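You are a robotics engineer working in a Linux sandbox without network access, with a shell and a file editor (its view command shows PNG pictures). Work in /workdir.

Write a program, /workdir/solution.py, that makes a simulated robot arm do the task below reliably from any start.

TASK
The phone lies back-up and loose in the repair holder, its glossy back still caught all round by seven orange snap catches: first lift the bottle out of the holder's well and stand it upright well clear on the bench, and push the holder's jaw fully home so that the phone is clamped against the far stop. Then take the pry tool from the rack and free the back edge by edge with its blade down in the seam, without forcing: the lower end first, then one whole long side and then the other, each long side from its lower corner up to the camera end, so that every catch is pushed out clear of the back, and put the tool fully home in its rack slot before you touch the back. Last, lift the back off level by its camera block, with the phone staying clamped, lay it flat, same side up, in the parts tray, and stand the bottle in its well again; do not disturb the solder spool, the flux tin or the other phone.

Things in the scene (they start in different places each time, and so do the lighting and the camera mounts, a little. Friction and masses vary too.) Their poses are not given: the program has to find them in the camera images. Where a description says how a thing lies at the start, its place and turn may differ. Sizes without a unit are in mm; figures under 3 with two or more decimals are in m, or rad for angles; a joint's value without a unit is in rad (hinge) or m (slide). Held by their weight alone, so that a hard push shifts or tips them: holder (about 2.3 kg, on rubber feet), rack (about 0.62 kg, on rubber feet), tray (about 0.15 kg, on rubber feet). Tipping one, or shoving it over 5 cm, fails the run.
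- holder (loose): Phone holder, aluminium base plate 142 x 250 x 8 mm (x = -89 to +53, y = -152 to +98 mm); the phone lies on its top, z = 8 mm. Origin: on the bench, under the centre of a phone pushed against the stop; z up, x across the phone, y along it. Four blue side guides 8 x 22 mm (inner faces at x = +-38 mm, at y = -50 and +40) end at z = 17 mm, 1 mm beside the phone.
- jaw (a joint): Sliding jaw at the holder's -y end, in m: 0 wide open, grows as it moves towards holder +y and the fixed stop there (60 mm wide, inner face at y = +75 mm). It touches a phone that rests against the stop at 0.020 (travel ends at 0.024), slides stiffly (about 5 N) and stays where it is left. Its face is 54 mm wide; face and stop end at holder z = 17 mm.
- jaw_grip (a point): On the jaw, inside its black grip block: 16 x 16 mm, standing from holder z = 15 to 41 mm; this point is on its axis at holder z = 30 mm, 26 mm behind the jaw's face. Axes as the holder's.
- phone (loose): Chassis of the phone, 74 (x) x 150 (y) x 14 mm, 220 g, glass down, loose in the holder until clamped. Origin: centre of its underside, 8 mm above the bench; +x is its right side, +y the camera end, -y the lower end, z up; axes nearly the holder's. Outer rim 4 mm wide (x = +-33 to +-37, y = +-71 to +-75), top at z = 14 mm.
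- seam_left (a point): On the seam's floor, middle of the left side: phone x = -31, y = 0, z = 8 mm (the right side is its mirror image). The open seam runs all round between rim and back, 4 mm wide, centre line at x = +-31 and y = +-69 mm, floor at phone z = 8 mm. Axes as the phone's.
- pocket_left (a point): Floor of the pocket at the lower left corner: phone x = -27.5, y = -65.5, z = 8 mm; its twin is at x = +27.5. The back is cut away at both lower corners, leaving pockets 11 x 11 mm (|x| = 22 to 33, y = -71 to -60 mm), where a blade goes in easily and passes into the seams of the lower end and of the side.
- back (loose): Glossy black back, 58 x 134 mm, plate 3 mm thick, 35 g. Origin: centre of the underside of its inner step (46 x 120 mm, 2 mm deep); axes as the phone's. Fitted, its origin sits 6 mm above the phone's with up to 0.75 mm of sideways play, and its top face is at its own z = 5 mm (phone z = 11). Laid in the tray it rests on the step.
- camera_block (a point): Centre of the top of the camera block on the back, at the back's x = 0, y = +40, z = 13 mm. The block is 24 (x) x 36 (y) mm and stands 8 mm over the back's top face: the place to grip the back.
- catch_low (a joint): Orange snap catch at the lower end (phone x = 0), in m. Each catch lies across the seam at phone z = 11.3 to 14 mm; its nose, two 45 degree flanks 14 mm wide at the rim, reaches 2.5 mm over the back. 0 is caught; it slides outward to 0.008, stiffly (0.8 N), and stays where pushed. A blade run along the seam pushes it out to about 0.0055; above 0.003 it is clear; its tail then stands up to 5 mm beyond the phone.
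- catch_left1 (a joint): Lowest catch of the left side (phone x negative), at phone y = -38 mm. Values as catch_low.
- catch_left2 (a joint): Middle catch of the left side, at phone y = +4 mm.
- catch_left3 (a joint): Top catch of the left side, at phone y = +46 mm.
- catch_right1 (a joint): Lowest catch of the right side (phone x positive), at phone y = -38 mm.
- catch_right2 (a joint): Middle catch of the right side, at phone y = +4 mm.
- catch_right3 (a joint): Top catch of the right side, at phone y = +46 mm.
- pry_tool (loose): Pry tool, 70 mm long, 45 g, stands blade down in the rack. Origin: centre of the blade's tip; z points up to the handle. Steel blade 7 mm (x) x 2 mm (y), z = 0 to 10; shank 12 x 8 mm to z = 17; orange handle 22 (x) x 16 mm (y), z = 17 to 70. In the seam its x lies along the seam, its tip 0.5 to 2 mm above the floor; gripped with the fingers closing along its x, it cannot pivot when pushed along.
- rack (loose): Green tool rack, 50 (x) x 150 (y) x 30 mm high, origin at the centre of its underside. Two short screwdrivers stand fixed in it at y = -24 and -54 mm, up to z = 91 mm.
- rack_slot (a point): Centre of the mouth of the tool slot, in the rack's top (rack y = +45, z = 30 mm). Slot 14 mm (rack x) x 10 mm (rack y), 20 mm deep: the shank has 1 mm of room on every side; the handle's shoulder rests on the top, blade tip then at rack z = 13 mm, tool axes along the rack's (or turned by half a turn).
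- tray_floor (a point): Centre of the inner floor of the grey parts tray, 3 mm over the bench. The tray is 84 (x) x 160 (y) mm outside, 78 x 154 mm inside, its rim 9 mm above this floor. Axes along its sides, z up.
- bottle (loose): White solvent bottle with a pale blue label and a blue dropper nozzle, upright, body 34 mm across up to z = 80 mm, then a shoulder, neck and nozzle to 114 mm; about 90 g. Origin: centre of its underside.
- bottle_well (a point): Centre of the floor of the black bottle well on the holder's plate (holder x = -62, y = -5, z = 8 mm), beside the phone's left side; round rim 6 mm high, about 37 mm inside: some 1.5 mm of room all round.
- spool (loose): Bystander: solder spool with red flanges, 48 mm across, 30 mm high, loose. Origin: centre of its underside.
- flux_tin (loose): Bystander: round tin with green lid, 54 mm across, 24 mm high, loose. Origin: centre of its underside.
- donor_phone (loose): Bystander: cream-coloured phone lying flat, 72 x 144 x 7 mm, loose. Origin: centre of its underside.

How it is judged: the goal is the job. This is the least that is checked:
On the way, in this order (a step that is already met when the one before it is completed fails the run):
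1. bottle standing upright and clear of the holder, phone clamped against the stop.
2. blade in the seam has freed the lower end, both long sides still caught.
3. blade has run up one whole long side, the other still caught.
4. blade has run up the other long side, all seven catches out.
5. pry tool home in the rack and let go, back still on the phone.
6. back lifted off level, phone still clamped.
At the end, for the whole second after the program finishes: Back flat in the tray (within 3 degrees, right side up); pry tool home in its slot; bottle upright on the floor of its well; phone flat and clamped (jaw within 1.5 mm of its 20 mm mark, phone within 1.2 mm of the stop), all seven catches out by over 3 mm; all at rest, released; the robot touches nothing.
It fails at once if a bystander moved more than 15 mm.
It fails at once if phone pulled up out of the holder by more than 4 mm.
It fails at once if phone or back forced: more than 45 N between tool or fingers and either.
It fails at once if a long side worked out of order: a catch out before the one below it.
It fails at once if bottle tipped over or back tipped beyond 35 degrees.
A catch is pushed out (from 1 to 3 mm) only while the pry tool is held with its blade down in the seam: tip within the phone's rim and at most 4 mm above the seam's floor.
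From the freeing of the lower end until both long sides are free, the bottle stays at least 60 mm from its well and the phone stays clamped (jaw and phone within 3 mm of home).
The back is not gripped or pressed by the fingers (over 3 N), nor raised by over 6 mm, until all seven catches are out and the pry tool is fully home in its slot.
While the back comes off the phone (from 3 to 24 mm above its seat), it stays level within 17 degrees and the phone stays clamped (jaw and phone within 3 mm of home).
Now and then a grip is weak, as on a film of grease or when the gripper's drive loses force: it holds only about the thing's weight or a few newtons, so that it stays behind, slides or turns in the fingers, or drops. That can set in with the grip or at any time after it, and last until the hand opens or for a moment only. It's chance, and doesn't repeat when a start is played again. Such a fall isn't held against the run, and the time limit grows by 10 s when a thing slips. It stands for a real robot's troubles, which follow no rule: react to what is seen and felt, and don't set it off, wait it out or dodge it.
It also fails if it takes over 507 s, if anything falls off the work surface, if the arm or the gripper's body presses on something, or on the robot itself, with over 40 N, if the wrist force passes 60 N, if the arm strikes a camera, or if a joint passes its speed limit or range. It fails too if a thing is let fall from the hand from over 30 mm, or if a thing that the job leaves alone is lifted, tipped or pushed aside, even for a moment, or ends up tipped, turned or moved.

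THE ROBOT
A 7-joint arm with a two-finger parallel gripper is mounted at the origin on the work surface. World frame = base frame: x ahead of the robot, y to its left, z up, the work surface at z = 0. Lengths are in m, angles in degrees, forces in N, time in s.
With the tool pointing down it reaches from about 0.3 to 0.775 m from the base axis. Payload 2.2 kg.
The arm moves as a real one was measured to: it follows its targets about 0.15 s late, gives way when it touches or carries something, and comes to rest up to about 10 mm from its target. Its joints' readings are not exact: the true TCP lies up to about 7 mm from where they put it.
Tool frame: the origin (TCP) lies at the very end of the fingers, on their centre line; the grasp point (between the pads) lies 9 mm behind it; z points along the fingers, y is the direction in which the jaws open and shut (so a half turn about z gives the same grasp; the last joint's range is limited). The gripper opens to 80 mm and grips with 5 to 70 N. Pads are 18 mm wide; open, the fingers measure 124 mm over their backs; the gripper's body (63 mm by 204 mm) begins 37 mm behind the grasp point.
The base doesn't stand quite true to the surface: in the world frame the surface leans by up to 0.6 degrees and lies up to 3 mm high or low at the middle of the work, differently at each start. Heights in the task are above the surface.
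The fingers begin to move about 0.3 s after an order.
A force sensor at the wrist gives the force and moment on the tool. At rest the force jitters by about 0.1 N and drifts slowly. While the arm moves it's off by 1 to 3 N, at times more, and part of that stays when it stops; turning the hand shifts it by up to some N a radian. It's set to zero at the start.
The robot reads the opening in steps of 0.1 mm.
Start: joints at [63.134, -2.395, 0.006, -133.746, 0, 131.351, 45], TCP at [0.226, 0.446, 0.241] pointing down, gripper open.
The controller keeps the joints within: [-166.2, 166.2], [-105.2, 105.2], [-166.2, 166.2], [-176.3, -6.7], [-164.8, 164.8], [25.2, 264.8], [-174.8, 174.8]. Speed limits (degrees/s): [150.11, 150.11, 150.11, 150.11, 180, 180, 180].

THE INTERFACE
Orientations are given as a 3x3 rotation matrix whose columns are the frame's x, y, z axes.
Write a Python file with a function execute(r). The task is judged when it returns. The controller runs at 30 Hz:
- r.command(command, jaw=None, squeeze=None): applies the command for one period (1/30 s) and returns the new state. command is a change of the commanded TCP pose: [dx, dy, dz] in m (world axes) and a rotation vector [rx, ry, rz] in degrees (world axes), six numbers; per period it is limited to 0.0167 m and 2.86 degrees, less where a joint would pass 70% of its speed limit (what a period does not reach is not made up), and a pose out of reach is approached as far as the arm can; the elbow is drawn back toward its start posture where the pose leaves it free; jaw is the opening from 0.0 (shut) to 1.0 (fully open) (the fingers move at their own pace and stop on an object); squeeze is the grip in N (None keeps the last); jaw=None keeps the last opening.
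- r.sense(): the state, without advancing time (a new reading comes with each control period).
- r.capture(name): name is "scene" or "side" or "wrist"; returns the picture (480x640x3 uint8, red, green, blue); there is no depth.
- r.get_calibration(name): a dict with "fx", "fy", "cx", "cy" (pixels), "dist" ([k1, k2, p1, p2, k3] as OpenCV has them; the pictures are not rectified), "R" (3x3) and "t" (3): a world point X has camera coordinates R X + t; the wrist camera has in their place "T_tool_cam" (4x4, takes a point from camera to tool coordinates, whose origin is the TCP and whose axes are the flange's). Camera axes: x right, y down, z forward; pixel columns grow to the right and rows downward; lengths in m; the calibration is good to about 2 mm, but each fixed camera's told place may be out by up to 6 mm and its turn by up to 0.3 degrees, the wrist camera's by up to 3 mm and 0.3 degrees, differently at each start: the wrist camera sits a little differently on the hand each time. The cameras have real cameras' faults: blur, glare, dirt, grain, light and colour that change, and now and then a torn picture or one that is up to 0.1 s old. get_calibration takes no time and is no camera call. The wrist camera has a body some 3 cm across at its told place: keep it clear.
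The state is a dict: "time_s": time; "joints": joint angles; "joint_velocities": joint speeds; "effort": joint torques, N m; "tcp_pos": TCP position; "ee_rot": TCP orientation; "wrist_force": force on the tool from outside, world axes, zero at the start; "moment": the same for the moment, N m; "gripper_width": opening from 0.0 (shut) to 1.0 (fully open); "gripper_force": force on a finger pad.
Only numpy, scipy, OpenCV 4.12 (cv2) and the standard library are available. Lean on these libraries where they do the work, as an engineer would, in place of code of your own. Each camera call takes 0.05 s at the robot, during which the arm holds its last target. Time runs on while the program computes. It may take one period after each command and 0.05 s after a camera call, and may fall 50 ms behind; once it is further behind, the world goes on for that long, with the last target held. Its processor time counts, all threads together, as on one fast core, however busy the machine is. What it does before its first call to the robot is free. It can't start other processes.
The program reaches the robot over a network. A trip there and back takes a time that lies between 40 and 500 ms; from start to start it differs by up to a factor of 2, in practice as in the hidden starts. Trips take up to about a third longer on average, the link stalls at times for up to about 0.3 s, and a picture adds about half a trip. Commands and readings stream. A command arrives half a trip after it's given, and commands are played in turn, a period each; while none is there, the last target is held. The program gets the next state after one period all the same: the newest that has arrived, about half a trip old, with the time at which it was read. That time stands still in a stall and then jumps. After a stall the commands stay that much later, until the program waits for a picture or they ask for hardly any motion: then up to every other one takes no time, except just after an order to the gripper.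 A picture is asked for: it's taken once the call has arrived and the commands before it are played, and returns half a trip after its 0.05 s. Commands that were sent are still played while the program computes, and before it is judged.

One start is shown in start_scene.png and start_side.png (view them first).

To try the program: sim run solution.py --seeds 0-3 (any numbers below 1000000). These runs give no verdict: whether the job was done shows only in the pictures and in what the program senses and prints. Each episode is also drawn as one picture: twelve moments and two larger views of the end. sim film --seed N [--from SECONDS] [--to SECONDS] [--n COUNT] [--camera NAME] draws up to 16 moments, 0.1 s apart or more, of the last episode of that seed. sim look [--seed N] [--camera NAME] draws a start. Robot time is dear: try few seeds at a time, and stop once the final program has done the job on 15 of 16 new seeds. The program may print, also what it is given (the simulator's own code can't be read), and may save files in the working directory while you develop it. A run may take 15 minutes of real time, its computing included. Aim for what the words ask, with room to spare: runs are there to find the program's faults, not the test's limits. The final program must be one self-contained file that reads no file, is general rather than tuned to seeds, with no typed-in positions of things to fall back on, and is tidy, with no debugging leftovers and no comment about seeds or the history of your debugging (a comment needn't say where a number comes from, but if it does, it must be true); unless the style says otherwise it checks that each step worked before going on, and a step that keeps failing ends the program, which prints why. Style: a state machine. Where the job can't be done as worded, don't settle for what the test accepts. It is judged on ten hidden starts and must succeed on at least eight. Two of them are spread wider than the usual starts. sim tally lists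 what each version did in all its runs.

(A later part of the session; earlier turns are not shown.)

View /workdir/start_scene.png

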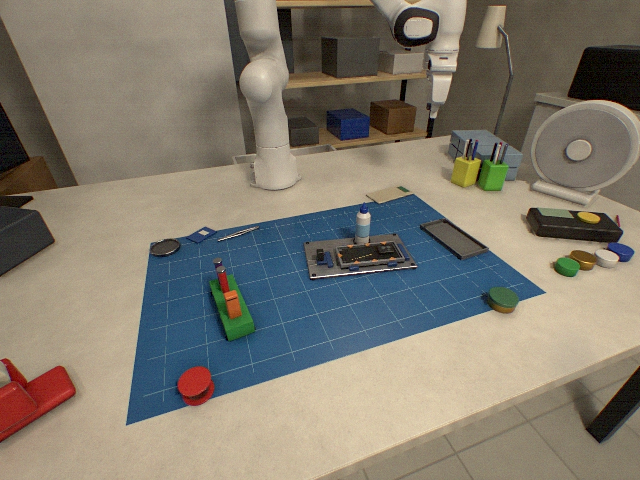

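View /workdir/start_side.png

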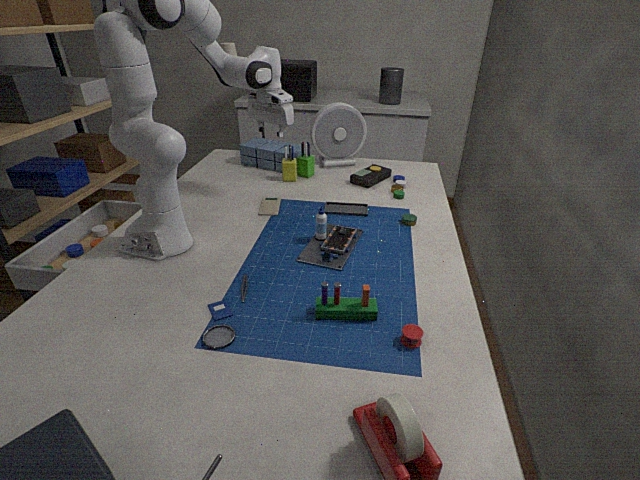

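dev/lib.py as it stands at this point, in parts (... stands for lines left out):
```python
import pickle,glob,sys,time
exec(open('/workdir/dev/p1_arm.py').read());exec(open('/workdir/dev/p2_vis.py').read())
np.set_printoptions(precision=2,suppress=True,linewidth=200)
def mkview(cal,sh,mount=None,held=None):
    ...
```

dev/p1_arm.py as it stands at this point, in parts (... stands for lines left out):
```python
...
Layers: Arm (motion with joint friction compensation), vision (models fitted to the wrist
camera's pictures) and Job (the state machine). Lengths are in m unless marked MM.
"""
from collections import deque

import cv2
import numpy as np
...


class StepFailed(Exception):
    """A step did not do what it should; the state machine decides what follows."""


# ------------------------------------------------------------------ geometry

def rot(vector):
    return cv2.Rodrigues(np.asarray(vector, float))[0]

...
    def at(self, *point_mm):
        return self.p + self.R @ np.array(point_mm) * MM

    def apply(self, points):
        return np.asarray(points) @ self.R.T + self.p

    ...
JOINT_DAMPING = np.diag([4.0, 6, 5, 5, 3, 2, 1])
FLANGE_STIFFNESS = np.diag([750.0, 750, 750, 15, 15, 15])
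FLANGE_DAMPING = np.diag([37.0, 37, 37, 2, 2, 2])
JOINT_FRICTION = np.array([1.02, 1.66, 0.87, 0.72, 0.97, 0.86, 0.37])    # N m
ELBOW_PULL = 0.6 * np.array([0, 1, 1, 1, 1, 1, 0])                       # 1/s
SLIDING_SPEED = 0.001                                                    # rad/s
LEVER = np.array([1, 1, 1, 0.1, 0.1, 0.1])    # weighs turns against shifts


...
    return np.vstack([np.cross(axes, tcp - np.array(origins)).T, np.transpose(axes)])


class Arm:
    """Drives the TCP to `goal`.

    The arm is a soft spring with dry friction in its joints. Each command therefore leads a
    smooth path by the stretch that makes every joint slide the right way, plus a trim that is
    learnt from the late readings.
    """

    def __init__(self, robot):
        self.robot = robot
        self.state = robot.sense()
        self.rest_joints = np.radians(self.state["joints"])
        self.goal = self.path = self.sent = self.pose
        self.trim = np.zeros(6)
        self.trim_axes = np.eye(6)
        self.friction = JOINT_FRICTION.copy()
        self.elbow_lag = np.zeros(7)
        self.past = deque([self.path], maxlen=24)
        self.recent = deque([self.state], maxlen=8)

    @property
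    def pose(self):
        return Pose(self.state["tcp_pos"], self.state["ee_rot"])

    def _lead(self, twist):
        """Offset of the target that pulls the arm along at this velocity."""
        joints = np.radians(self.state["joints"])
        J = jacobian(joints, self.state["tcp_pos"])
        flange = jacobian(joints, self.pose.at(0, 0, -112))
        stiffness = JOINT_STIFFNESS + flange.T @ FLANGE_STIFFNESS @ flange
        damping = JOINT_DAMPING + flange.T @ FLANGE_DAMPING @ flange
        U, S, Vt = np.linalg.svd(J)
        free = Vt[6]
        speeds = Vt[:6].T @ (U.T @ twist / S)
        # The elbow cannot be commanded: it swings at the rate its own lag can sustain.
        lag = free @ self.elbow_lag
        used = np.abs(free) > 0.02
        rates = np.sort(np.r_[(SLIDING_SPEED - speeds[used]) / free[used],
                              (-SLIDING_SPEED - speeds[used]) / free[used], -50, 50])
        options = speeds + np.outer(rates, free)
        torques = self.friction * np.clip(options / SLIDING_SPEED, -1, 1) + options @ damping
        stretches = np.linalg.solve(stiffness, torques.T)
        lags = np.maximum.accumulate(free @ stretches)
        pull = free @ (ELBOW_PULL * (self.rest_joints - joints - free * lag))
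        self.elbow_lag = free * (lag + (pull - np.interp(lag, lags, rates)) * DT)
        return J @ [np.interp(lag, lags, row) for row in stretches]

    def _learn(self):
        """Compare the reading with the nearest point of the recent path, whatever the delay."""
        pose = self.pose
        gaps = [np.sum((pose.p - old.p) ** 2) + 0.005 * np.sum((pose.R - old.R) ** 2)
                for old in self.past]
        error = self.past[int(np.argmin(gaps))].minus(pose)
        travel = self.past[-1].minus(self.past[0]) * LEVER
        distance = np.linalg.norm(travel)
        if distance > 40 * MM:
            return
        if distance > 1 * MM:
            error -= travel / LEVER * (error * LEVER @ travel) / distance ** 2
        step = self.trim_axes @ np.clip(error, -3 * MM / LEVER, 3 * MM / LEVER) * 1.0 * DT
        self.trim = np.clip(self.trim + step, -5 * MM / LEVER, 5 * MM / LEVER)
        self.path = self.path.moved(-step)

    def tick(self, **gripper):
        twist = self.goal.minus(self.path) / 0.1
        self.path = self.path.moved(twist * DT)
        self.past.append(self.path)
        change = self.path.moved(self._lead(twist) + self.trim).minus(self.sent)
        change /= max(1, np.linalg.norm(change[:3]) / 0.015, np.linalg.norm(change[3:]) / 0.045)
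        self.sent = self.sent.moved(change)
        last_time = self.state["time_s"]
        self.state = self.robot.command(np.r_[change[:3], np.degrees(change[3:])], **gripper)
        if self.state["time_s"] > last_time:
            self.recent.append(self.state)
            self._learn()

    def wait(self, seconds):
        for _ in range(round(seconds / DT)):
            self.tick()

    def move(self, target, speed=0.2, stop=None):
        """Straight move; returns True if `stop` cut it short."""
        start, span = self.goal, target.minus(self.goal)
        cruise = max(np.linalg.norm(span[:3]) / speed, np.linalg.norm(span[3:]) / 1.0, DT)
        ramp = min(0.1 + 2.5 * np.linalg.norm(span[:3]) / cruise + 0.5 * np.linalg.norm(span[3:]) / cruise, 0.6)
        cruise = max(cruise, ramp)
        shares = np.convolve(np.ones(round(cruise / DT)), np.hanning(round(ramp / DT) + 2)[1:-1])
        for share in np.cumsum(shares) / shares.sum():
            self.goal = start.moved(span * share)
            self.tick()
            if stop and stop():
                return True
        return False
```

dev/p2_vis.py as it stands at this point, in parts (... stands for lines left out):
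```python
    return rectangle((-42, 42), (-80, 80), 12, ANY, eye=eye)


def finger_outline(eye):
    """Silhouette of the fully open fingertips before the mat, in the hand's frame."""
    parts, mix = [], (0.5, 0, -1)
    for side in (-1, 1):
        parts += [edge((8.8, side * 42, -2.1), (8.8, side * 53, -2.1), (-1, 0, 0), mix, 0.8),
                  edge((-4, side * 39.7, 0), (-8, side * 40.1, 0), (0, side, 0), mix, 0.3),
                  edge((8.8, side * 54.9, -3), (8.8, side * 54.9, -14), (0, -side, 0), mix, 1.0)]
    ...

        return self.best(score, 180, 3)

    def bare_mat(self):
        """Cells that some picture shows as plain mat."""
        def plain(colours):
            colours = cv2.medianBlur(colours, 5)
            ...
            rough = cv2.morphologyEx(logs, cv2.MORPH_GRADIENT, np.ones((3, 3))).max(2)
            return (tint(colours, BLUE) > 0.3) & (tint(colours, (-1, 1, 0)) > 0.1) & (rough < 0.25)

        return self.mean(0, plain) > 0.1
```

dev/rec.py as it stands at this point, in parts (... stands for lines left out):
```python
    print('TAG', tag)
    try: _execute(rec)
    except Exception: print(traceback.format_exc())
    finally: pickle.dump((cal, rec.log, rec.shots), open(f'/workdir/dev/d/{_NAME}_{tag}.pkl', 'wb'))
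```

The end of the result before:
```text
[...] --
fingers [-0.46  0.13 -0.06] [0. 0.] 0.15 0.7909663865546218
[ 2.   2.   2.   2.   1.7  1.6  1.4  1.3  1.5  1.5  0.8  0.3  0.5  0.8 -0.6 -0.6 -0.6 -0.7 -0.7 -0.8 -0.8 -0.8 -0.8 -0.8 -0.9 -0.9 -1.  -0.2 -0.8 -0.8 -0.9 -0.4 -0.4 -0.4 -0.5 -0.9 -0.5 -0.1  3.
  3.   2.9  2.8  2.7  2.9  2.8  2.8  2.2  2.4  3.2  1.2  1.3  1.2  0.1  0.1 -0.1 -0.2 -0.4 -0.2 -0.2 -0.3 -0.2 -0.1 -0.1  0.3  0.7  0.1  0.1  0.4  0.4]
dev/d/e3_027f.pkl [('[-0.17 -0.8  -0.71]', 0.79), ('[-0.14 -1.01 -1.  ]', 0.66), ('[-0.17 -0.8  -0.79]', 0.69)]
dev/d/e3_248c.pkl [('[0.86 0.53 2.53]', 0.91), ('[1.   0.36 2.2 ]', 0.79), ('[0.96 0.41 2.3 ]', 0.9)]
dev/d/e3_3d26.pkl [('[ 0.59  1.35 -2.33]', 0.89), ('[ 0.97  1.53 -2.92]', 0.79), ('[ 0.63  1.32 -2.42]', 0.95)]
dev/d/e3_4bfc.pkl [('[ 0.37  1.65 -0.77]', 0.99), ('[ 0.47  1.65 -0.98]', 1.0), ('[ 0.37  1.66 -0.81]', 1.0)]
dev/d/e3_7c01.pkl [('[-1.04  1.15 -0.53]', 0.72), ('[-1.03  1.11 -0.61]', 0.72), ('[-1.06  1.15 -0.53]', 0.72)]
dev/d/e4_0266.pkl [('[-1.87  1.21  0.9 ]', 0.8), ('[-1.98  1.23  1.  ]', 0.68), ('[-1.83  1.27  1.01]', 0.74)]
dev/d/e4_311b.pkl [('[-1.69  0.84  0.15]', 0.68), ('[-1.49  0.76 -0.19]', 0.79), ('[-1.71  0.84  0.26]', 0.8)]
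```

```bash
cd /workdir && sed -i 's/42, -2.1), (8.8, side \* 53, -2.1)/42, -2.7), (8.8, side * 53, -2.7)/; s/side \* 54.9/side * 54.7/g' dev/p2_vis.py && python3 - <<'E'
s=open('dev/p1_arm.py').read()
a=s.index('class Arm:')
s=s[:a]+'''class Arm:
    """Drives the TCP to `goal`.

    The arm is a soft spring with dry friction in its joints. Each command therefore leads a
    smooth path by the stretch that makes every joint slide the right way, plus a trim that is
    learnt from the late readings.
    """

    def __init__(self, robot):
        self.robot = robot
        self.poses, self.forces = deque(maxlen=8), deque(maxlen=8)
        self._take(robot.sense())
        self.rest_joints = self.joints
        self.goal = self.path = self.pose
        self.sent = Pose(self.state["tcp_pos"], self.state["ee_rot"])
        self.past = deque([self.path], maxlen=24)
        self.trim, self.trim_axes = np.zeros(6), np.eye(6)
        self.elbow_lag = np.zeros(7)
        self.zero_force = np.zeros(3)
        self.grip_width = None

    def _take(self, state):
        self.state, self.joints = state, np.radians(state["joints"])
        self.jacobian = jacobian(self.joints, state["tcp_pos"])
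        self.misreading = self.jacobian @ JOINT_OFFSETS
        self.pose = Pose(state["tcp_pos"], state["ee_rot"]).moved(self.misreading)
        self.opening = state["gripper_width"] * MAX_OPENING
        self.poses.append(self.pose)
        self.forces.append(state["wrist_force"])

    @property
    def force(self):
        return np.mean(list(self.forces)[-4:], axis=0) - self.zero_force

    def tare(self):
        self.zero_force = np.mean(self.forces, axis=0)

    def _lead(self, twist):
        """Offset of the target that pulls the arm along at this velocity."""
        flange = jacobian(self.joints, self.pose.at(0, 0, -112))
        stiffness = JOINT_STIFFNESS + flange.T @ FLANGE_STIFFNESS @ flange
        damping = JOINT_DAMPING + flange.T @ FLANGE_DAMPING @ flange
        U, S, Vt = np.linalg.svd(self.jacobian)
        speeds, free = Vt[:6].T @ (U.T @ twist / S), Vt[6]
        # The elbow cannot be commanded: it swings at the rate that its own lag sustains.
        lag = free @ self.elbow_lag
        used = np.abs(free) > 0.02
        rates = np.sort(np.r_[(SLIDING_SPEED - speeds[used]) / free[used],
                              (-SLIDING_SPEED - speeds[used]) / free[used], -50, 50])
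        options = speeds + np.outer(rates, free)
        torques = JOINT_FRICTION * np.clip(options / SLIDING_SPEED, -1, 1) + options @ damping
        stretches = np.linalg.solve(stiffness, torques.T)
        lags = np.maximum.accumulate(free @ stretches)
        pull = free @ (ELBOW_PULL * (self.rest_joints - self.joints - free * lag))
        self.elbow_lag = free * (lag + (pull - np.interp(lag, lags, rates)) * DT)
        return self.jacobian @ [np.interp(lag, lags, row) for row in stretches]

    def _learn(self):
        """Compare the reading with the nearest point of the recent path, whatever the delay."""
        travel = self.past[-1].minus(self.past[0]) * LEVER
        distance = np.linalg.norm(travel)
        if distance > 30 * MM:
            return
        nearest = min(self.past, key=lambda old: np.sum((self.pose.p - old.p) ** 2)
                      + 0.005 * np.sum((self.pose.R - old.R) ** 2))
        error = nearest.minus(self.pose) * LEVER
        if distance > 1 * MM:
            error -= travel * (error @ travel) / distance ** 2
        step = self.trim_axes @ np.clip(error, -2 * MM, 2 * MM) / LEVER * TRIM_RATE * DT
        self.trim = np.clip(self.trim + step, -6 * MM / LEVER, 6 * MM / LEVER)
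        self.path = self.path.moved(-step)

    def tick(self, **gripper):
        twist = self.goal.minus(self.path) / PATH_LAG
        self.path = self.path.moved(twist * DT)
        self.past.append(self.path)
        change = self.path.moved(self._lead(twist) + self.trim - self.misreading).minus(self.sent)
        change /= max(1, np.linalg.norm(change[:3]) / 0.015, np.linalg.norm(change[3:]) / 0.045)
        self.sent = self.sent.moved(change)
        state = self.robot.command(np.r_[change[:3], np.degrees(change[3:])], **gripper)
        if state["time_s"] > self.state["time_s"]:
            self._take(state)
            self._learn()
        if self.grip_width is not None and abs(self.opening - self.grip_width) > 1.5 * MM:
            self.grip_width = None
            raise Slipped("the fingers lost their hold")

    @contextmanager
    def yielding(self, keep_height=False):
        """In contact the arm must give way, so the trim is not learnt (but for the height)."""
        before, self.trim_axes = self.trim_axes, np.diag([0, 0, float(keep_height), 0, 0, 0])
        try:
            yield
        finally:
            self.trim_axes = before

    def wait(self, seconds):
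        for _ in range(round(seconds / DT)):
            self.tick()

    def _is_still(self):
        return np.ptp([pose.p for pose in self.poses], axis=0).max() < 0.15 * MM

    def rest(self):
        """Hold the target until the readings show the arm standing still."""
        with self.yielding():
            self.wait(0.8)
            for _ in range(60):
                if self._is_still():
                    break
                self.tick()

    def settle(self, tolerance=0.35 * MM):
        """Wait until the arm stands on its goal; returns how far off it still is."""
        self.wait(0.5)
        for _ in range(120):
            error = max(np.linalg.norm(self.goal.minus(pose) * LEVER) for pose in self.poses)
            if error < tolerance:
                break
            self.tick()
        return error

    def move(self, target, speed=0.25, stop=None):
        """Straight move to a pose, or to a point without turning; True if `stop` cut it short."""
        start = self.goal
        span = (target if isinstance(target, Pose) else Pose(target, start.R)).minus(start)
        length, angle = np.linalg.norm(span[:3]), np.linalg.norm(span[3:])
        cruise = max(length / speed, angle / min(1.0, 8 * speed), DT)
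        ramp = min(0.1 + (3 * length + 0.5 * angle) / cruise, 0.6)
        shares = np.convolve(np.ones(round(max(cruise, ramp) / DT)), np.hanning(round(ramp / DT) + 2)[1:-1])
        for share in np.cumsum(shares) / shares.sum():
            self.goal = start.moved(span * share)
            self.tick()
            if stop and stop():
                return True
        return False

    def relax(self, direction):
        """Take the goal back along `direction` to where the arm really is."""
        self.goal = Pose(self.goal.p + direction * ((self.pose.p - self.goal.p) @ direction), self.goal.R)

    def push(self, direction, distance, speed, limit):
        """Advance until something resists with `limit`; returns the resistance at rest."""
        with self.yielding():
            self.move(self.goal.p + direction * distance, speed, lambda: -self.force @ direction > limit)
        self.rest()
        return -self.force @ direction

    def approach(self, target, speed, limit=5.0):
        """A move that must not meet anything."""
        self.tare()
        if self.move(target, speed, lambda: np.linalg.norm(self.force) > limit):
            self.goal = self.pose
            raise StepFailed("met something in the way")

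    def open(self, width, squeeze=40):
        self.grip_width = None
        self.tick(jaw=width / MAX_OPENING, squeeze=squeeze)

    def wait_for_fingers(self):
        with self.yielding():
            self.wait(0.8)
            widths = deque(maxlen=12)
            for _ in range(90):
                widths.append(self.opening)
                if len(widths) == widths.maxlen and np.ptp(widths) < 0.25 * MM:
                    break
                self.tick()

    def grip(self, width, squeeze):
        """Close on a thing of this width; from then on a change of the opening is a slip."""
        self.open(0, squeeze)
        self.wait_for_fingers()
        if abs(self.opening - width) > 2 * MM:
            raise StepFailed(f"the fingers closed to {self.opening / MM:.1f} mm, not {width / MM:.0f} mm")
        self.grip_width = self.opening

    def picture(self):
        """A wrist picture, taken while the arm stands still."""
        for _ in range(3):
            self.rest()
            before, picture = self.pose, self.robot.capture("wrist")
            self._take(self.robot.sense())
            if np.linalg.norm(self.pose.minus(before) * LEVER) < 0.4 * MM:
                break
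        return picture
'''
s=s.replace("JOINT_FRICTION = np.array([1.02, 1.66, 0.87, 0.72, 0.97, 0.86, 0.37])    # N m","JOINT_FRICTION = np.array([0.95, 1.58, 0.81, 0.68, 0.9, 0.81, 0.35])     # N m, just under the measured\nJOINT_OFFSETS = np.radians([0, 0.2, 0.2, -0.18, 1.3, -0.05, 0.92])       # true less read angle, measured")
s=s.replace("LEVER = np","PATH_LAG = 0.1                                                           # s\nTRIM_RATE = 1.0                                                          # 1/s\nMAX_OPENING = 80 * MM\nLEVER = np")
s=s.replace("from collections import deque","from collections import deque\nfrom contextlib import contextmanager")
s=s.replace('''follows."""
''','''follows."""


class Slipped(StepFailed):
    """The held thing moved in the fingers or left them."""
''')
s=s.replace('''    def apply(self''','''    def shifted(self, *offset_mm):
        return Pose(self.at(*offset_mm), self.R)

    def apply(self''')
open('dev/p1_arm.py','w').write(s)

s=open('dev/p2_vis.py').read()
s=s.replace('''def finger_outline''','''def held_tool_outline(eye):
    """The handle's face towards the camera; the tool's -y side is turned that way."""
    return np.vstack([edge((-11, -8, 17), (11, -8, 17), (0, 0, 1), ORANGE, 0.6),
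                      edge((-11, -8, 17), (-11, -8, 62), (1, 0, 0), ORANGE, 1.2),
                      edge((11, -8, 17), (11, -8, 62), (-1, 0, 0), ORANGE, 1.2)])


def back_outline(eye):
    return np.vstack([rectangle((-29, 29), (-67, 67), 5, ANY, eye=eye),
                      rectangle((-12, 12), (22, 58), 13, ANY, step=1.2)])


def arc(radius, height, angles, mix):
    out = np.c_[np.cos(angles), np.sin(angles), np.zeros(len(angles))]
    return np.hstack([(out * radius + UP * height) * MM, np.cross(UP, out), -out, np.tile(mix, (len(angles), 1))])


def bottle_outline(eye):
    """Both sides of the body and the near half of its foot."""
    heading = np.arctan2(eye[1], eye[0])
    graze = np.arccos(min(17 * MM / np.hypot(eye[0], eye[1]), 0.99))
    parts = [arc(17, 0.5, heading + np.linspace(-0.8, 0.8, 30) * graze, ANY)]
    for angle in (heading - graze, heading + graze):
        out = np.array([np.cos(angle), np.sin(angle), 0])
        parts.append(edge(17 * out + 5 * UP, 17 * out + 78 * UP, -out, ANY, 2))
    return np.vstack(parts)


def finger_outline''')
s=s.replace('''    def bare_mat(self):
        """Cells that some picture shows as plain mat."""''','''    def clearance(self):
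        """Every cell's distance from whatever no picture shows as plain mat."""''').replace('''        return self.mean(0, plain) > 0.1''','''        bare = cv2.morphologyEx((self.mean(0, plain) > 0.1).astype(np.uint8), cv2.MORPH_OPEN, np.ones((5, 5)))
        return cv2.distanceTransform(cv2.medianBlur(bare, 3), cv2.DIST_L2, 5) * self.CELL''')
open('dev/p2_vis.py','w').write(s)
E
cat > dev/p3_job.py <<'E'


# ------------------------------------------------------------------ the job

BOTTLE_GRIP = 72        # mm of the bottle below the TCP
TOOL_GRIP = 35          # mm of the tool below the TCP
BLADE_HEIGHT = 1.2 * MM  # above the seam's floor
CARRY_HEIGHT = 95 * MM  # of the TCP; the gripper's body then clears the bottle
FREE_HEIGHT = 145 * MM  # of the TCP; the fingers then clear everything
HAND_FRAME = Pose([0, 0, 0], np.eye(3))
TOOL_IN_HAND = np.array([[0.0, -1, 0], [-1, 0, 0], [0, 0, -1]])

# For each edge, in the phone's frame (mm): where the blade goes into the pocket, the direction
# towards the rim, the blade's distance from the rim there, the direction of the run, its length.
EDGES = {"low": ((-27.5, -66.5), (0, -1), 3.5, (1, 0), 55),
         "right": ((28, -65.5), (1, 0), 4, (0, 1), 130),
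         "left": ((-28, -65.5), (-1, 0), 4, (0, 1), 130)}


def segment_distance(points, start, end):
    span = end - start
    share = np.clip(np.sum((points - start) * span, -1) / (np.sum(span * span, -1) + 1e-12), 0, 1)
    return np.linalg.norm(points - start - share[..., None] * span, axis=-1)


def require(condition, message):
    if not condition:
        raise StepFailed(message)


class Job:
    """Each state does one step, checks it, and returns the next state."""

    def __init__(self, robot):
        self.arm = Arm(robot)
        self.calibration = robot.get_calibration("wrist")
        told = np.array(self.calibration["T_tool_cam"])
        self.mount = Pose(told[:3, 3], told[:3, :3])
        self.holder = self.phone = self.rack = self.tray = self.bottle = self.spot = None
        self.jaw_face = None
        self.held = None
        self.tool = self.tool_seen = None
        self.caught = list(EDGES)
        self.slope = None

    def run(self):
        state = self.survey
        while state:
            print(f"{self.arm.state['time_s']:6.1f} s  {state.__name__}")
            state = state()

    def look(self):
        picture = self.arm.picture()
        return View(picture, self.calibration, self.arm.pose, self.mount, self.arm.opening, self.held)

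    def fit(self, name, view, pose, model, spread, reaches=(14, 8, 4, 2), least=0.5):
        pose, share = fit([view], pose, model, spread, reaches)
        DEBUG(name, view, pose, model, share)
        require(share >= least, f"cannot make out the {name}")
        return pose

    def travel(self, point, yaw, height=FREE_HEIGHT, speed=0.25):
        arm = self.arm
        height = max(height, point[2])
        if arm.goal.p[2] < height - 20 * MM:
            arm.move(np.r_[arm.goal.p[:2], min(height, FREE_HEIGHT)], speed)
        arm.move(Pose(np.r_[point[:2], height], hand_down(yaw)), speed)
        if height > point[2]:
            arm.move(point, 0.12)

    def carry_height(self, point, radius, below):
        """TCP height at which a thing of this radius, hanging this far below, passes all tall things."""
        height = CARRY_HEIGHT
        tall = [(self.bottle.p, 17 * MM, 114 * MM), (self.rack.at(0, -24, 0), 8 * MM, 91 * MM),
                (self.rack.at(0, -54, 0), 8 * MM, 91 * MM)]
        for place, size, top in tall:
            if segment_distance(place[:2], self.arm.goal.p[:2], point[:2]) < radius + size + 15 * MM:
                height = max(height, top + below + 15 * MM)
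        return height

    # ---- finding things

    def survey(self):
        views = []
        for y in (0.29, 0.02, -0.25):
            self.arm.move(Pose([0.53, y, 0.4], rot([0, -0.34, 0]) @ hand_down(0)), 0.3)
            views.append(self.look())
        self.correct_mount(views)
        self.bench = bench = BenchMap(views)
        self.holder, self.rack, self.tray = bench.find_holder(), bench.find_rack(), bench.find_tray()
        for name, model in (("holder", holder_outline), ("rack", rack_outline), ("tray", tray_outline)):
            pose, share = fit(views, getattr(self, name), model, (4, 4, 1, 0, 0, 3), (6, 4, 3))
            DEBUG(name, views[1], pose, model, share)
            require(share > 0.4, f"cannot find the {name}")
            setattr(self, name, pose)
        self.phone = self.holder.shifted(0, -3, 8)
        self.jaw_face = -91
        self.bottle = self.holder.shifted(-62, -5, 8)
        self.choose_spot()
        return self.remove_bottle

    def correct_mount(self, views):
        """The fingertips' place in the pictures tells where the camera really sits."""
        own = [copy(view) for view in views]
        for view in own:
            view.hand, view.clear = HAND_FRAME, np.ones_like(view.clear)
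        seen, share = fit(own, HAND_FRAME, finger_outline, (3, 3, 3, 0, 0, 0), (18, 10, 5, 3))
        DEBUG("fingers", own[1], seen, finger_outline, share)
        require(share > 0.4, "cannot make out the fingertips")
        self.mount = seen.inverse() @ self.mount
        for view in views:
            view.mount = self.mount

    def choose_spot(self):
        """The nearest bare place for the bottle that the hand will not need."""
        bench, holder = self.bench, self.holder
        places, clearance = bench.places, bench.clearance()
        well, edge_point = holder.at(-62, -5, 0)[:2], holder.at(-112, -5, 0)[:2]
        reach = np.linalg.norm(places, axis=2)
        plate = bench.distance(holder, (-89, 53), (-152, 98))
        margins = [clearance - 35 * MM, plate - 45 * MM, reach - 0.33, 0.72 - reach,
                   np.linalg.norm(places - well, axis=2) - 90 * MM,
                   bench.distance(holder, (-130, 130), (-101, 20)) - 30 * MM,
                   bench.distance(holder, (-65, 90), (-255, 170)) - 35 * MM,
                   bench.distance(self.rack, (-25, 25), (-75, 75)) - 70 * MM,
                   np.linalg.norm(places - self.rack.at(0, 45, 0)[:2], axis=2) - 140 * MM,
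                   bench.distance(self.tray, (-30, 30), (-145, 145)) - 40 * MM]
        cost = np.linalg.norm(places - edge_point, axis=2) + 30 * sum(np.maximum(-m, 0) for m in margins)
        cost[clearance < 24 * MM] = np.inf
        require(np.isfinite(cost.min()), "no free place for the bottle")
        spot = places[np.unravel_index(cost.argmin(), cost.shape)]
        way = np.rint((np.linspace(edge_point, spot, 40) - bench.CORNER) / bench.CELL).astype(int)
        way = tuple(way.T)
        self.way_is_bare = bool(np.all((clearance[way] > 21 * MM) | (np.abs(clearance[way] - plate[way]) < 5 * MM)) and plate[way].min() > 19 * MM)
        self.spot = np.r_[spot, 0]
        DEBUGP("spot", spot, holder.local(self.spot) / MM, cost.min(), self.way_is_bare)

    def inspect_holder(self):
        """From above with an empty hand: the holder, the phone in it and the jaw."""
        self.arm.open(MAX_OPENING)
        self.travel(self.holder.at(10, -35, 190), self.holder.yaw)
        view = self.look()
        self.holder = self.fit("holder", view, self.holder, holder_outline, (3, 3, 3, 0.3, 0.3, 1))
        self.find_phone(view, 4)
        jaw = self.fit("jaw", view, self.holder.shifted(0, self.jaw_face, 0), jaw_outline, (0.3, 5, 0, 0, 0, 0), least=0.3)
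        self.jaw_face = self.holder.local(jaw.p)[1] / MM
        DEBUGP("phone", self.holder.local(self.phone.p) / MM, "jaw", self.jaw_face)
        return view

    def find_phone(self, view, play):
        guess = self.holder.shifted(0, -play / 2 if play > 1 else 0, 8)
        self.phone = self.fit("phone", view, guess, lambda eye: phone_outline(eye, self.caught),
                              (1, play, 0, 0, 0, 0.4), (10, 6, 3, 2) if play > 1 else (4, 3, 2), 0.35)

    def is_clamped(self):
        return abs(self.holder.local(self.phone.p)[1]) < 1.0 * MM and abs(self.jaw_face + 75) < 1.2

    # ---- the bottle

    def grip_bottle(self, bottle):
        arm = self.arm
        arm.open(60 * MM)
        self.travel(bottle.p + UP * 128 * MM, self.holder.yaw)
        arm.approach(bottle.p + UP * 95 * MM, 0.06)
        arm.settle(0.6 * MM)
        arm.approach(bottle.p + UP * BOTTLE_GRIP * MM, 0.025, 3)
        arm.settle()
        arm.grip(34 * MM, 35)

    def set_down(self, gap, opening, rise):
        """Lower the held thing until it stands, let go and rise; `gap` is the expected way down."""
        arm = self.arm
        arm.tare()
        require(arm.push(-UP, gap + 7 * MM, 0.008, 1.5) > 1.0, "found nothing to stand on")
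        arm.relax(UP)
        self.let_go(opening, rise)

    def let_go(self, opening, rise):
        self.arm.open(opening)
        self.held = None
        self.arm.wait_for_fingers()
        self.arm.move(self.arm.goal.p + UP * rise, 0.08)

    def remove_bottle(self):
        arm = self.arm
        view = self.inspect_holder()
        self.bottle = self.fit("bottle", view, self.holder.shifted(-62, -5, 8), bottle_outline, (1, 1, 0, 0, 0, 0), (5, 3, 2), 0.3)
        self.grip_bottle(self.bottle)
        self.look()
        arm.move(arm.goal.p + UP * 10 * MM, 0.02)
        arm.wait(0.5)
        self.look()
        arm.move(self.holder.at(-112, -5, 18 + BOTTLE_GRIP), 0.035)
        ground = self.holder.p[2]
        height = 6 * MM if self.way_is_bare else 42 * MM
        arm.move(np.r_[arm.goal.p[:2], ground + height + BOTTLE_GRIP * MM], 0.04)
        arm.move(np.r_[self.spot[:2], arm.goal.p[2]], 0.05)
        arm.move(np.r_[self.spot[:2], ground + (6 + BOTTLE_GRIP) * MM], 0.04)
        arm.settle(0.6 * MM)
        self.set_down(8 * MM, 60 * MM, 55 * MM)
        self.bottle = Pose.flat(*self.spot[:2], arm.goal.p[2] - (55 + BOTTLE_GRIP) * MM, 0)
        self.bottle = self.fit("bottle", self.look(), self.bottle, bottle_outline, (3, 3, 0, 0, 0, 0))
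        return self.clamp_phone

    def clamp_phone(self):
        arm, forward = self.arm, self.holder.R[:, 1]
        contact = self.jaw_face - 34 - 15
        arm.open(0)
        self.travel(self.holder.at(0, contact - 9, 60), self.holder.yaw)
        arm.approach(self.holder.at(0, contact - 9, 29), 0.04)
        arm.settle(0.7 * MM)
        arm.tare()
        with arm.yielding(keep_height=True):
            arm.move(self.holder.at(0, -124 + 4, 29), 0.014, lambda: -arm.force @ forward > 12)
        force = arm.push(forward, 20 * MM, 0.006, 11)
        DEBUGP("jaw force", force, self.holder.local(arm.pose.p) / MM)
        arm.relax(forward)
        arm.move(arm.goal.p - forward * 6 * MM, 0.03)
        self.jaw_face = -76
        self.inspect_holder()
        require(self.is_clamped(), "the phone is not clamped")
        return self.take_tool

    # ---- the pry tool

    @property
    def rack_yaw(self):
        return wrap(self.rack.yaw + np.pi / 2, np.pi)

    def inspect_rack(self):
        self.arm.open(MAX_OPENING)
        ahead = hand_down(self.rack_yaw)[:, 0]
        self.travel(self.rack.at(0, 25, 165) - ahead * 10 * MM, self.rack_yaw)
        view = self.look()
        self.rack = self.fit("rack", view, self.rack, rack_outline, (3, 3, 3, 0.2, 0.2, 2))
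        return self.fit("pry tool", view, self.rack.shifted(0, 45, 13), handle_top_outline, (1, 1, 0.5, 0, 0, 2), (8, 4, 2))

    def take_tool(self):
        arm = self.arm
        tool = self.inspect_rack()
        DEBUGP("tool in rack", self.rack.local(tool.p) / MM)
        arm.open(44 * MM)
        self.travel(tool.at(0, 0, 80), self.rack_yaw)
        arm.settle(0.7 * MM)
        arm.approach(tool.at(0, 0, TOOL_GRIP), 0.03)
        arm.settle()
        arm.grip(22 * MM, 50)
        tip = arm.pose.local(tool.p)
        self.tool = Pose([tip[0], 0, tip[2]], TOOL_IN_HAND)
        self.held = self.tool.apply(box_corners((-13, 13), (-10, 10), (12, 70)))
        self.tool_seen = self.see_tool(self.look())
        with arm.yielding():
            arm.move(arm.goal.p + UP * 25 * MM, 0.025)
        arm.move(np.r_[arm.goal.p[:2], CARRY_HEIGHT], 0.06)
        self.check_tool(self.look())
        return self.pry

    def see_tool(self, view):
        own = copy(view)
        own.hand, own.clear = HAND_FRAME, np.ones_like(view.clear)
        return self.fit("held tool", own, self.tool, held_tool_outline, (1, 3, 3, 3, 0, 0))

    def check_tool(self, view):
        change = self.see_tool(view).minus(self.tool_seen)
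        DEBUGP("tool change", change[:3] / MM, np.degrees(change[3:]))

    def hand_for_tip(self, point, yaw):
        R = hand_down(yaw)
        return Pose(point - R @ self.tool.p, R)

    @property
    def tip(self):
        return self.arm.pose.apply(self.tool.p)

    def carry_tool(self, point, yaw):
        self.travel(point, yaw, self.carry_height(point, 35 * MM, TOOL_GRIP * MM), 0.18)

    def inspect_phone(self, across):
        """With the tool in hand: the phone's pose, and the tool's seat in the fingers."""
        place = (0, -75, 92) if across else (-28, -12, 92)
        self.carry_tool(self.phone.at(*place), self.phone.yaw + across * np.pi / 2)
        view = self.look()
        self.check_tool(view)
        inside = self.holder.inverse() @ self.phone

        def both(eye):
            rows = phone_outline(inside.local(eye), self.caught)
            rows[:, :3] = inside.apply(rows[:, :3])
            return np.vstack([holder_outline(eye), rows])

        self.holder = self.fit("holder", view, self.holder, both, (2, 2, 1, 0.1, 0.1, 0.3), (10, 6, 3, 2), 0.4)
        self.find_phone(view, 0.5)
        DEBUGP("phone", self.holder.local(self.phone.p) / MM)
        return view

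    def touch_down(self, point, yaw):
        """Lower the blade onto a surface expected at `point`; returns the tip's place on it."""
        arm = self.arm
        arm.move(self.hand_for_tip(np.r_[point[:2], self.holder.at(0, 0, 48)[2]], yaw), 0.12)
        arm.approach(self.hand_for_tip(point + UP * 10 * MM, yaw), 0.04)
        arm.settle()
        arm.tare()
        require(arm.push(-UP, 16 * MM, 0.007, 1.5) > 1.0, "the blade found no surface")
        tip = self.tip
        arm.relax(UP)
        DEBUGP("touch", (tip - point) / MM, arm.force)
        return tip

    def pry(self):
        arm, name = self.arm, self.caught[0]
        pocket, outward, gap, along, length = EDGES[name]
        across = name == "low"
        view = self.inspect_phone(across)
        yaw = self.phone.yaw + across * np.pi / 2
        if not across and self.slope is None:
            stop_top = self.touch_down(self.holder.at(0, 81, 17), yaw)
            arm.move(arm.goal.p + UP * 30 * MM, 0.08)
        outward, along = (self.phone.R[:, :2] @ direction for direction in (outward, along))
        floor = self.touch_down(self.phone.at(*pocket, 8), yaw)
        require(abs(self.phone.local(floor)[2] - 8 * MM) < 2 * MM, "the blade missed the pocket")
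        if not across:
            if self.slope is None:
                self.slope = (stop_top[2] - 1 * MM - floor[2]) / ((stop_top - floor) @ along)
                DEBUGP("slope", self.slope, along[2])
            along = np.r_[along[:2], self.slope]
        arm.move(arm.goal.p + UP * BLADE_HEIGHT, 0.01)
        arm.wait(0.4)
        arm.settle()
        arm.tare()
        start = self.tip
        force = arm.push(outward, (gap + 2.5) * MM, 0.006, 1.5)
        DEBUGP("wall", force, (self.tip - start) @ outward / MM, gap, self.phone.local(self.tip) / MM)
        arm.relax(outward)
        arm.move(arm.goal.p - outward * 0.4 * MM, 0.01)
        with arm.yielding(keep_height=True):
            blocked = arm.move(arm.goal.p + along * length * MM, 0.014, lambda: np.linalg.norm(arm.force) > 8)
        arm.rest()
        DEBUGP("end", blocked, self.phone.local(self.tip) / MM, arm.force)
        arm.goal = Pose(arm.pose.p - outward * 0.5 * MM, arm.goal.R)
        with arm.yielding():
            arm.move(arm.goal.p + UP * 12 * MM, 0.02)
        require(not blocked, "the blade was blocked in the seam")
        self.caught.pop(0)
        if self.caught:
            return self.pry
        self.inspect_phone(False)
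        return self.return_tool

    def return_tool(self):
        arm = self.arm
        self.carry_tool(self.hand_for_tip(self.rack.at(0, 45, 60), self.rack_yaw).p, self.rack_yaw)
        view = self.look()
        self.check_tool(view)
        self.fit("rack", view, self.rack, rack_outline, (1, 1, 0.3, 0, 0, 0.3), (8, 4, 2), 0.3)
        arm.approach(self.hand_for_tip(self.rack.at(0, 45, 34), self.rack_yaw), 0.04)
        arm.settle()
        arm.tare()
        force = arm.push(-UP, 27 * MM, 0.01, 2)
        DEBUGP("slot", force, self.rack.local(self.tip) / MM, arm.force)
        require(self.rack.local(self.tip)[2] < 15 * MM, "the tool did not go home")
        arm.relax(UP)
        self.let_go(44 * MM, 50 * MM)
        tool = self.inspect_rack()
        DEBUGP("tool in rack", self.rack.local(tool.p) / MM)
        return self.move_back

    # ---- the back

    def move_back(self):
        arm = self.arm
        self.inspect_holder()
        arm.open(46 * MM)
        self.travel(self.phone.at(0, 40, 40), self.phone.yaw)
        arm.approach(self.phone.at(0, 40, 22), 0.04)
        arm.settle()
        arm.tare()
        force = arm.push(-UP, 11 * MM, 0.006, 1.2)
        DEBUGP("rim", force, self.phone.local(arm.pose.p) / MM)
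        arm.relax(UP)
        arm.move(arm.goal.p + UP * 0.6 * MM, 0.01)
        arm.settle()
        arm.grip(36 * MM, 30)
        back = arm.pose.inverse() @ self.phone.shifted(0, 0, 6)
        self.look()
        with arm.yielding():
            arm.move(arm.goal.p + UP * 26 * MM, 0.02)
        self.look()
        yaw = wrap(self.tray.yaw - np.pi / 2, np.pi) + np.pi / 2
        target = Pose.flat(*self.tray.at(0, 0, 3), yaw).shifted(0, -2, 0) @ back.inverse()
        self.travel(target.p + UP * 25 * MM, yaw, self.carry_height(target.p, 115 * MM, 9 * MM), 0.15)
        self.look()
        arm.approach(target.p + UP * 6 * MM, 0.03)
        arm.settle(0.6 * MM)
        self.set_down(9 * MM, 42 * MM, 40 * MM)
        arm.open(MAX_OPENING)
        self.travel(Pose.flat(*self.tray.p, yaw).at(0, -10, 150), yaw)
        view = self.look()
        self.tray = self.fit("tray", view, self.tray, tray_outline, (3, 3, 2, 0, 0, 1))
        self.fit("back", view, Pose.flat(*self.tray.at(0, 0, 3), yaw).shifted(0, -2, 0), back_outline, (3, 3, 0.3, 0, 0, 2), least=0)
        return self.return_bottle

    def return_bottle(self):
        arm = self.arm
        self.inspect_holder()
        self.grip_bottle(self.bottle)
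        inside = arm.pose.local(self.bottle.p) * [1, 0, 1]
        self.look()
        height = 6 * MM if self.way_is_bare else 42 * MM
        arm.move(arm.goal.p + UP * height, 0.03)
        edge_point = self.holder.at(-112, -5, 18 + BOTTLE_GRIP)
        arm.move(np.r_[edge_point[:2], arm.goal.p[2]], 0.05)
        arm.move(edge_point, 0.04)
        self.look()
        arm.move(self.holder.at(-62, -5, 18) - arm.goal.R @ inside, 0.035)
        arm.settle()
        self.look()
        arm.tare()
        force = arm.push(-UP, 16 * MM, 0.008, 1.5)
        DEBUGP("well", force, self.holder.local(arm.pose.apply(inside)) / MM)
        arm.relax(UP)
        self.let_go(60 * MM, 60 * MM)
        view = self.inspect_holder()
        self.fit("bottle", view, self.holder.shifted(-62, -5, 8), bottle_outline, (1, 1, 0, 0, 0, 0), (5, 3, 2), 0.3)


def execute(r):
    Job(r).run()
E
sed -i 's/^from contextlib import contextmanager/from contextlib import contextmanager\nfrom copy import copy/' dev/p1_arm.py
cat > dev/dbg.py <<'E'
np.set_printoptions(precision=2,suppress=True,linewidth=200)
_FITS=[]
def DEBUG(name,view,pose,model,share):
    _FITS.append((name,view.shot,_ARM[0].state['time_s'],view.project(pose.apply(model(pose.local(view.camera.p))[:,:3])),share,pose.p,pose.R))
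    print('      fit',name,view.shot,pose.p*1000,np.degrees(rotvec(pose.R@rot(-UP*pose.yaw)))[:2],round(np.degrees(pose.yaw),2),round(share,2))
def DEBUGP(*a):print('     ',round(_ARM[0].state['time_s'],1),*[round(x,3) if isinstance(x,float) else x for x in a])
_vi=View.__init__
def _vi2(s,*a,**k):_vi(s,*a,**k);s.shot=len(_ARM[0].robot.shots)-1
View.__init__=_vi2
E
sed -i "s/pickle.dump((cal, rec.log, rec.shots), open(f'\/workdir\/dev\/d\/{_NAME}_{tag}.pkl', 'wb'))/pickle.dump((cal, rec.log, rec.shots), open(f'\/workdir\/dev\/d\/{_NAME}_{tag}.pkl', 'wb')); pickle.dump(_FITS, open(f'\/workdir\/dev\/d\/fits{_NAME}_{tag}.pkl', 'wb'))/" dev/rec.py
cat > dev/go.sh <<'E'
cd /workdir; (cat dev/p1_arm.py dev/p2_vis.py dev/p3_job.py; echo "_NAME='$1'"; cat dev/rec.py dev/dbg.py) > dev/run.py; sim run dev/run.py --seeds $2 > dev/$1.txt 2>&1
E
cat > dev/sheet.py <<'E'
import pickle,sys,cv2,numpy as np
cal,log,shots=pickle.load(open(f'/workdir/dev/d/{sys.argv[1]}.pkl','rb'));F=pickle.load(open(f'/workdir/dev/d/fits{sys.argv[1]}.pkl','rb'))
ids=[int(x) for x in sys.argv[2].split(',')] if len(sys.argv)>2 and sys.argv[2]!='all' else list(range(len(shots)))
k=float(sys.argv[3]) if len(sys.argv)>3 else .55;n=int(2000//(640*k));ims=[]
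for i in ids:
    im=cv2.resize(shots[i][1][...,::-1],None,fx=k,fy=k,interpolation=cv2.INTER_CUBIC if k>1 else cv2.INTER_AREA)
    if len(sys.argv)<5:
      for f in F:
        if f[1]==i:
            for u in f[3]:cv2.circle(im,tuple(int(x) for x in np.clip((u+.5)*k,-1e4,1e4)),0 if k<1.4 else 1,(0,255,255),-1)
    cv2.putText(im,f"{i} t={shots[i][2]['time_s']:.0f}",(5,18),0,.6,(0,0,255),2);ims.append(im)
n=min(n,len(ims));ims+=[ims[0]*0]*(-len(ims)%n)
cv2.imwrite('/workdir/dev/b.png',np.vstack([np.hstack(ims[i:i+n]) for i in range(0,len(ims),n)]))
E
time bash dev/go.sh r1 2; cat dev/r1.txt
```

```text
seed 2: ran (212.88 s, 1.24 s of it while the program computed)
  peaks (forces smoothed over 0.04 s; joint_speed as a share of its limit): {'wrist_N': 13.55, 'joint_speed': 0.33}
  printed:
    TAG 311b
       0.0 s  survey
          fit fingers 1 [-1.39  0.81  0.39] [0. 0.] 0.0 0.71
          fit holder 1 [563.9   -1.44  -0.5 ] [0. 0.] -11.72 0.97
          fit rack 1 [532.69 340.46   1.02] [0. 0.] -92.69 0.98
          fit tray 1 [ 599.81 -301.83  -13.14] [0. 0.] 86.76 0.97
          10.9 spot [0.41 0.03] [-160.18   -5.21    0.5 ] 0.048 True
      10.9 s  remove_bottle
          fit holder 3 [563.88  -0.49  -1.51] [ 0.03 -0.29] -11.67 0.93
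          fit phone 3 [563.42  -2.79   6.49] [ 0.03 -0.29] -11.98 0.83
          fit jaw 3 [546.9  -85.25  -1.64] [ 0.03 -0.29] -11.67 0.94
          15.1 phone [ 0.06 -2.33  8.  ] jaw -86.434
          fit bottle 3 [503.9    6.29   6.19] [ 0.03 -0.29] -11.67 0.8
          fit bottle 6 [404.04  26.03  -4.63] [0. 0.] 0.0 0.71
      43.1 s  clamp_phone
          53.8 jaw force 9.987 [   0.44 -119.61   29.62]
          fit holder 8 [564.59   3.74  -1.54] [ 0.11 -0.35] -11.45 0.98
          fit phone 8 [564.45   3.88   6.46] [ 0.11 -0.35] -11.54 0.83
          fit jaw 8 [550.15 -69.38  -1.77] [ 0.11 -0.35] -11.45 0.7
          59.8 phone [-0.11  0.14  8.  ] jaw -74.531
      59.8 s  take_tool
          fit rack 9 [532.94 341.05   2.41] [ 0.02 -0.03] -92.66 0.96
          fit pry tool 9 [578.14 338.99  15.45] [ 0.02 -0.03] -92.68 1.0
          64.2 tool in rack [-0.04 45.26 13.03]
          fit held tool 10 [-0.79 -0.43 33.99] [   0.   -179.54] -90.0 0.77
          fit held tool 11 [ 0.42 -0.53 32.81] [   0.   -178.82] -90.0 0.72
          78.0 tool change [ 1.21 -0.1  -1.18] [0.   0.72 0.  ]
      78.0 s  pry
          fit held tool 13 [-0.93 -0.4  35.08] [   0.   -179.03] -90.0 0.88
          83.8 tool change [-0.14  0.03  1.09] [0.   0.51 0.  ]
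          fit holder 13 [565.14   3.23  -2.13] [ 0.13 -0.39] -11.4 0.91
          fit phone 13 [565.02   3.34   5.87] [ 0.13 -0.39] -11.45 0.88
          83.8 phone [-0.09  0.1   8.  ]
          90.1 touch [ 0.03 -0.01  1.49] [-1.3   0.01  4.69]
          94.0 wall 1.951 3.034 3.5 [-27.44 -69.61  10.63]
          99.1 end False [ 27.7  -68.88  10.51] [-0.11  0.    0.09]
      99.8 s  pry
          fit held tool 15 [-3.34 -0.13 37.72] [ -0.   179.17] -90.0 0.81
          106.0 tool change [-2.55  0.3   3.73] [ 0.   -1.29  0.  ]
          fit holder 15 [565.77   3.36  -0.77] [-0.08  0.28] -11.31 0.75
          fit phone 15 [565.78   3.53   7.23] [-0.08  0.28] -11.4 0.84
          106.0 phone [-0.06  0.16  8.  ]
          113.5 touch [-0.57 -0.55  1.06] [-1.05  0.05  4.68]
          121.7 touch [-0.11 -0.07 -0.22] [-1.    0.28  5.01]
          121.7 slope 0.007 -0.002
          126.2 wall 1.431 4.701 4 [ 32.62 -65.24   8.71]
          136.8 end False [32.31 64.15 10.41] [ 0.02 -0.   -0.2 ]
     137.5 s  pry
          fit held tool 16 [-2.8  -0.29 36.81] [ -0.  179.2] -90.0 0.78
          141.3 tool change [-2.01  0.14  2.82] [ 0.   -1.26  0.  ]
          fit holder 16 [565.81   3.47  -0.77] [-0.09  0.3 ] -11.29 0.79
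          fit phone 16 [565.86   3.68   7.23] [-0.09  0.3 ] -11.41 0.93
          141.3 phone [-0.03  0.2   8.  ]
          150.3 touch [-0.05 -0.37 -0.56] [-1.31 -0.01  5.29]
          153.9 wall 1.889 3.763 4 [-31.98 -65.94   8.84]
          164.3 end False [-31.92  64.1    9.76] [ 0.16 -0.09  0.38]
          fit held tool 17 [-3.96  0.1  38.78] [ -0.   179.28] -90.0 0.81
          168.8 tool change [-3.17  0.53  4.79] [ 0.   -1.18  0.  ]
          fit holder 17 [564.62   3.68  -0.97] [-0.    0.28] -11.27 0.85
          fit phone 17 [564.71   3.89   7.03] [-0.    0.28] -11.39 0.94
          168.8 phone [0.01 0.21 8.  ]
     168.8 s  return_tool
          fit held tool 19 [ 0.99 -0.5  32.65] [   0.  -177.6] -90.0 0.74
          175.1 tool change [ 1.78 -0.07 -1.34] [0.   1.94 0.  ]
          fit rack 19 [532.94 341.15   2.44] [ 0.02 -0.03] -92.64 1.0
          181.9 slot 4.926 [ 0.24 44.36 12.82] [-1.1  -0.55  4.93]
          fit rack 20 [532.96 341.03   2.56] [ 0.02 -0.04] -92.68 0.97
          fit pry tool 20 [577.89 339.11  17.67] [ 0.02 -0.04] -92.4 0.96
          188.1 tool in rack [-0.19 44.98 15.08]
     188.1 s  move_back
          fit holder 22 [564.59   3.74  -1.57] [ 0.04 -0.29] -11.39 0.93
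          fit phone 22 [564.5    3.83   6.43] [ 0.04 -0.29] -11.47 0.94
          fit jaw 22 [550.04 -69.39  -1.69] [ 0.04 -0.29] -11.39 0.55
          194.8 phone [-0.07  0.08  8.  ] jaw -74.569
          204.2 rim 3.699 [-0.51 39.85 15.07]
    Traceback (most recent call last):
      File "/workdir/dev/run.py", line 1082, in execute
        try: _execute(rec)
             ~~~~~~~~^^^^^
      File "/workdir/dev/run.py", line 1057, in execute
        Job(r).run()
        ~~~~~~~~~~^^
      File "/workdir/dev/run.py", line 680, in run
        state = state()
      File "/workdir/dev/run.py", line 1016, in move_back
        arm.move(arm.goal.p + UP * 26 * MM, 0.02)
        ~~~~~~~~^^^^^^^^^^^^^^^^^^^^^^^^^^^^^^^^^
      File "/workdir/dev/run.py", line 247, in move
        self.tick()
        ~~~~~~~~~^^
      File "/workdir/dev/run.py", line 200, in tick
        raise Slipped("the fingers lost their hold")
    program.Slipped: the fingers lost their hold
seed 2 drawn, picture: /workdir/pics/film_10_2.png
1 run

real	3m48.966s
user	0m0.032s
sys	0m0.007s
```

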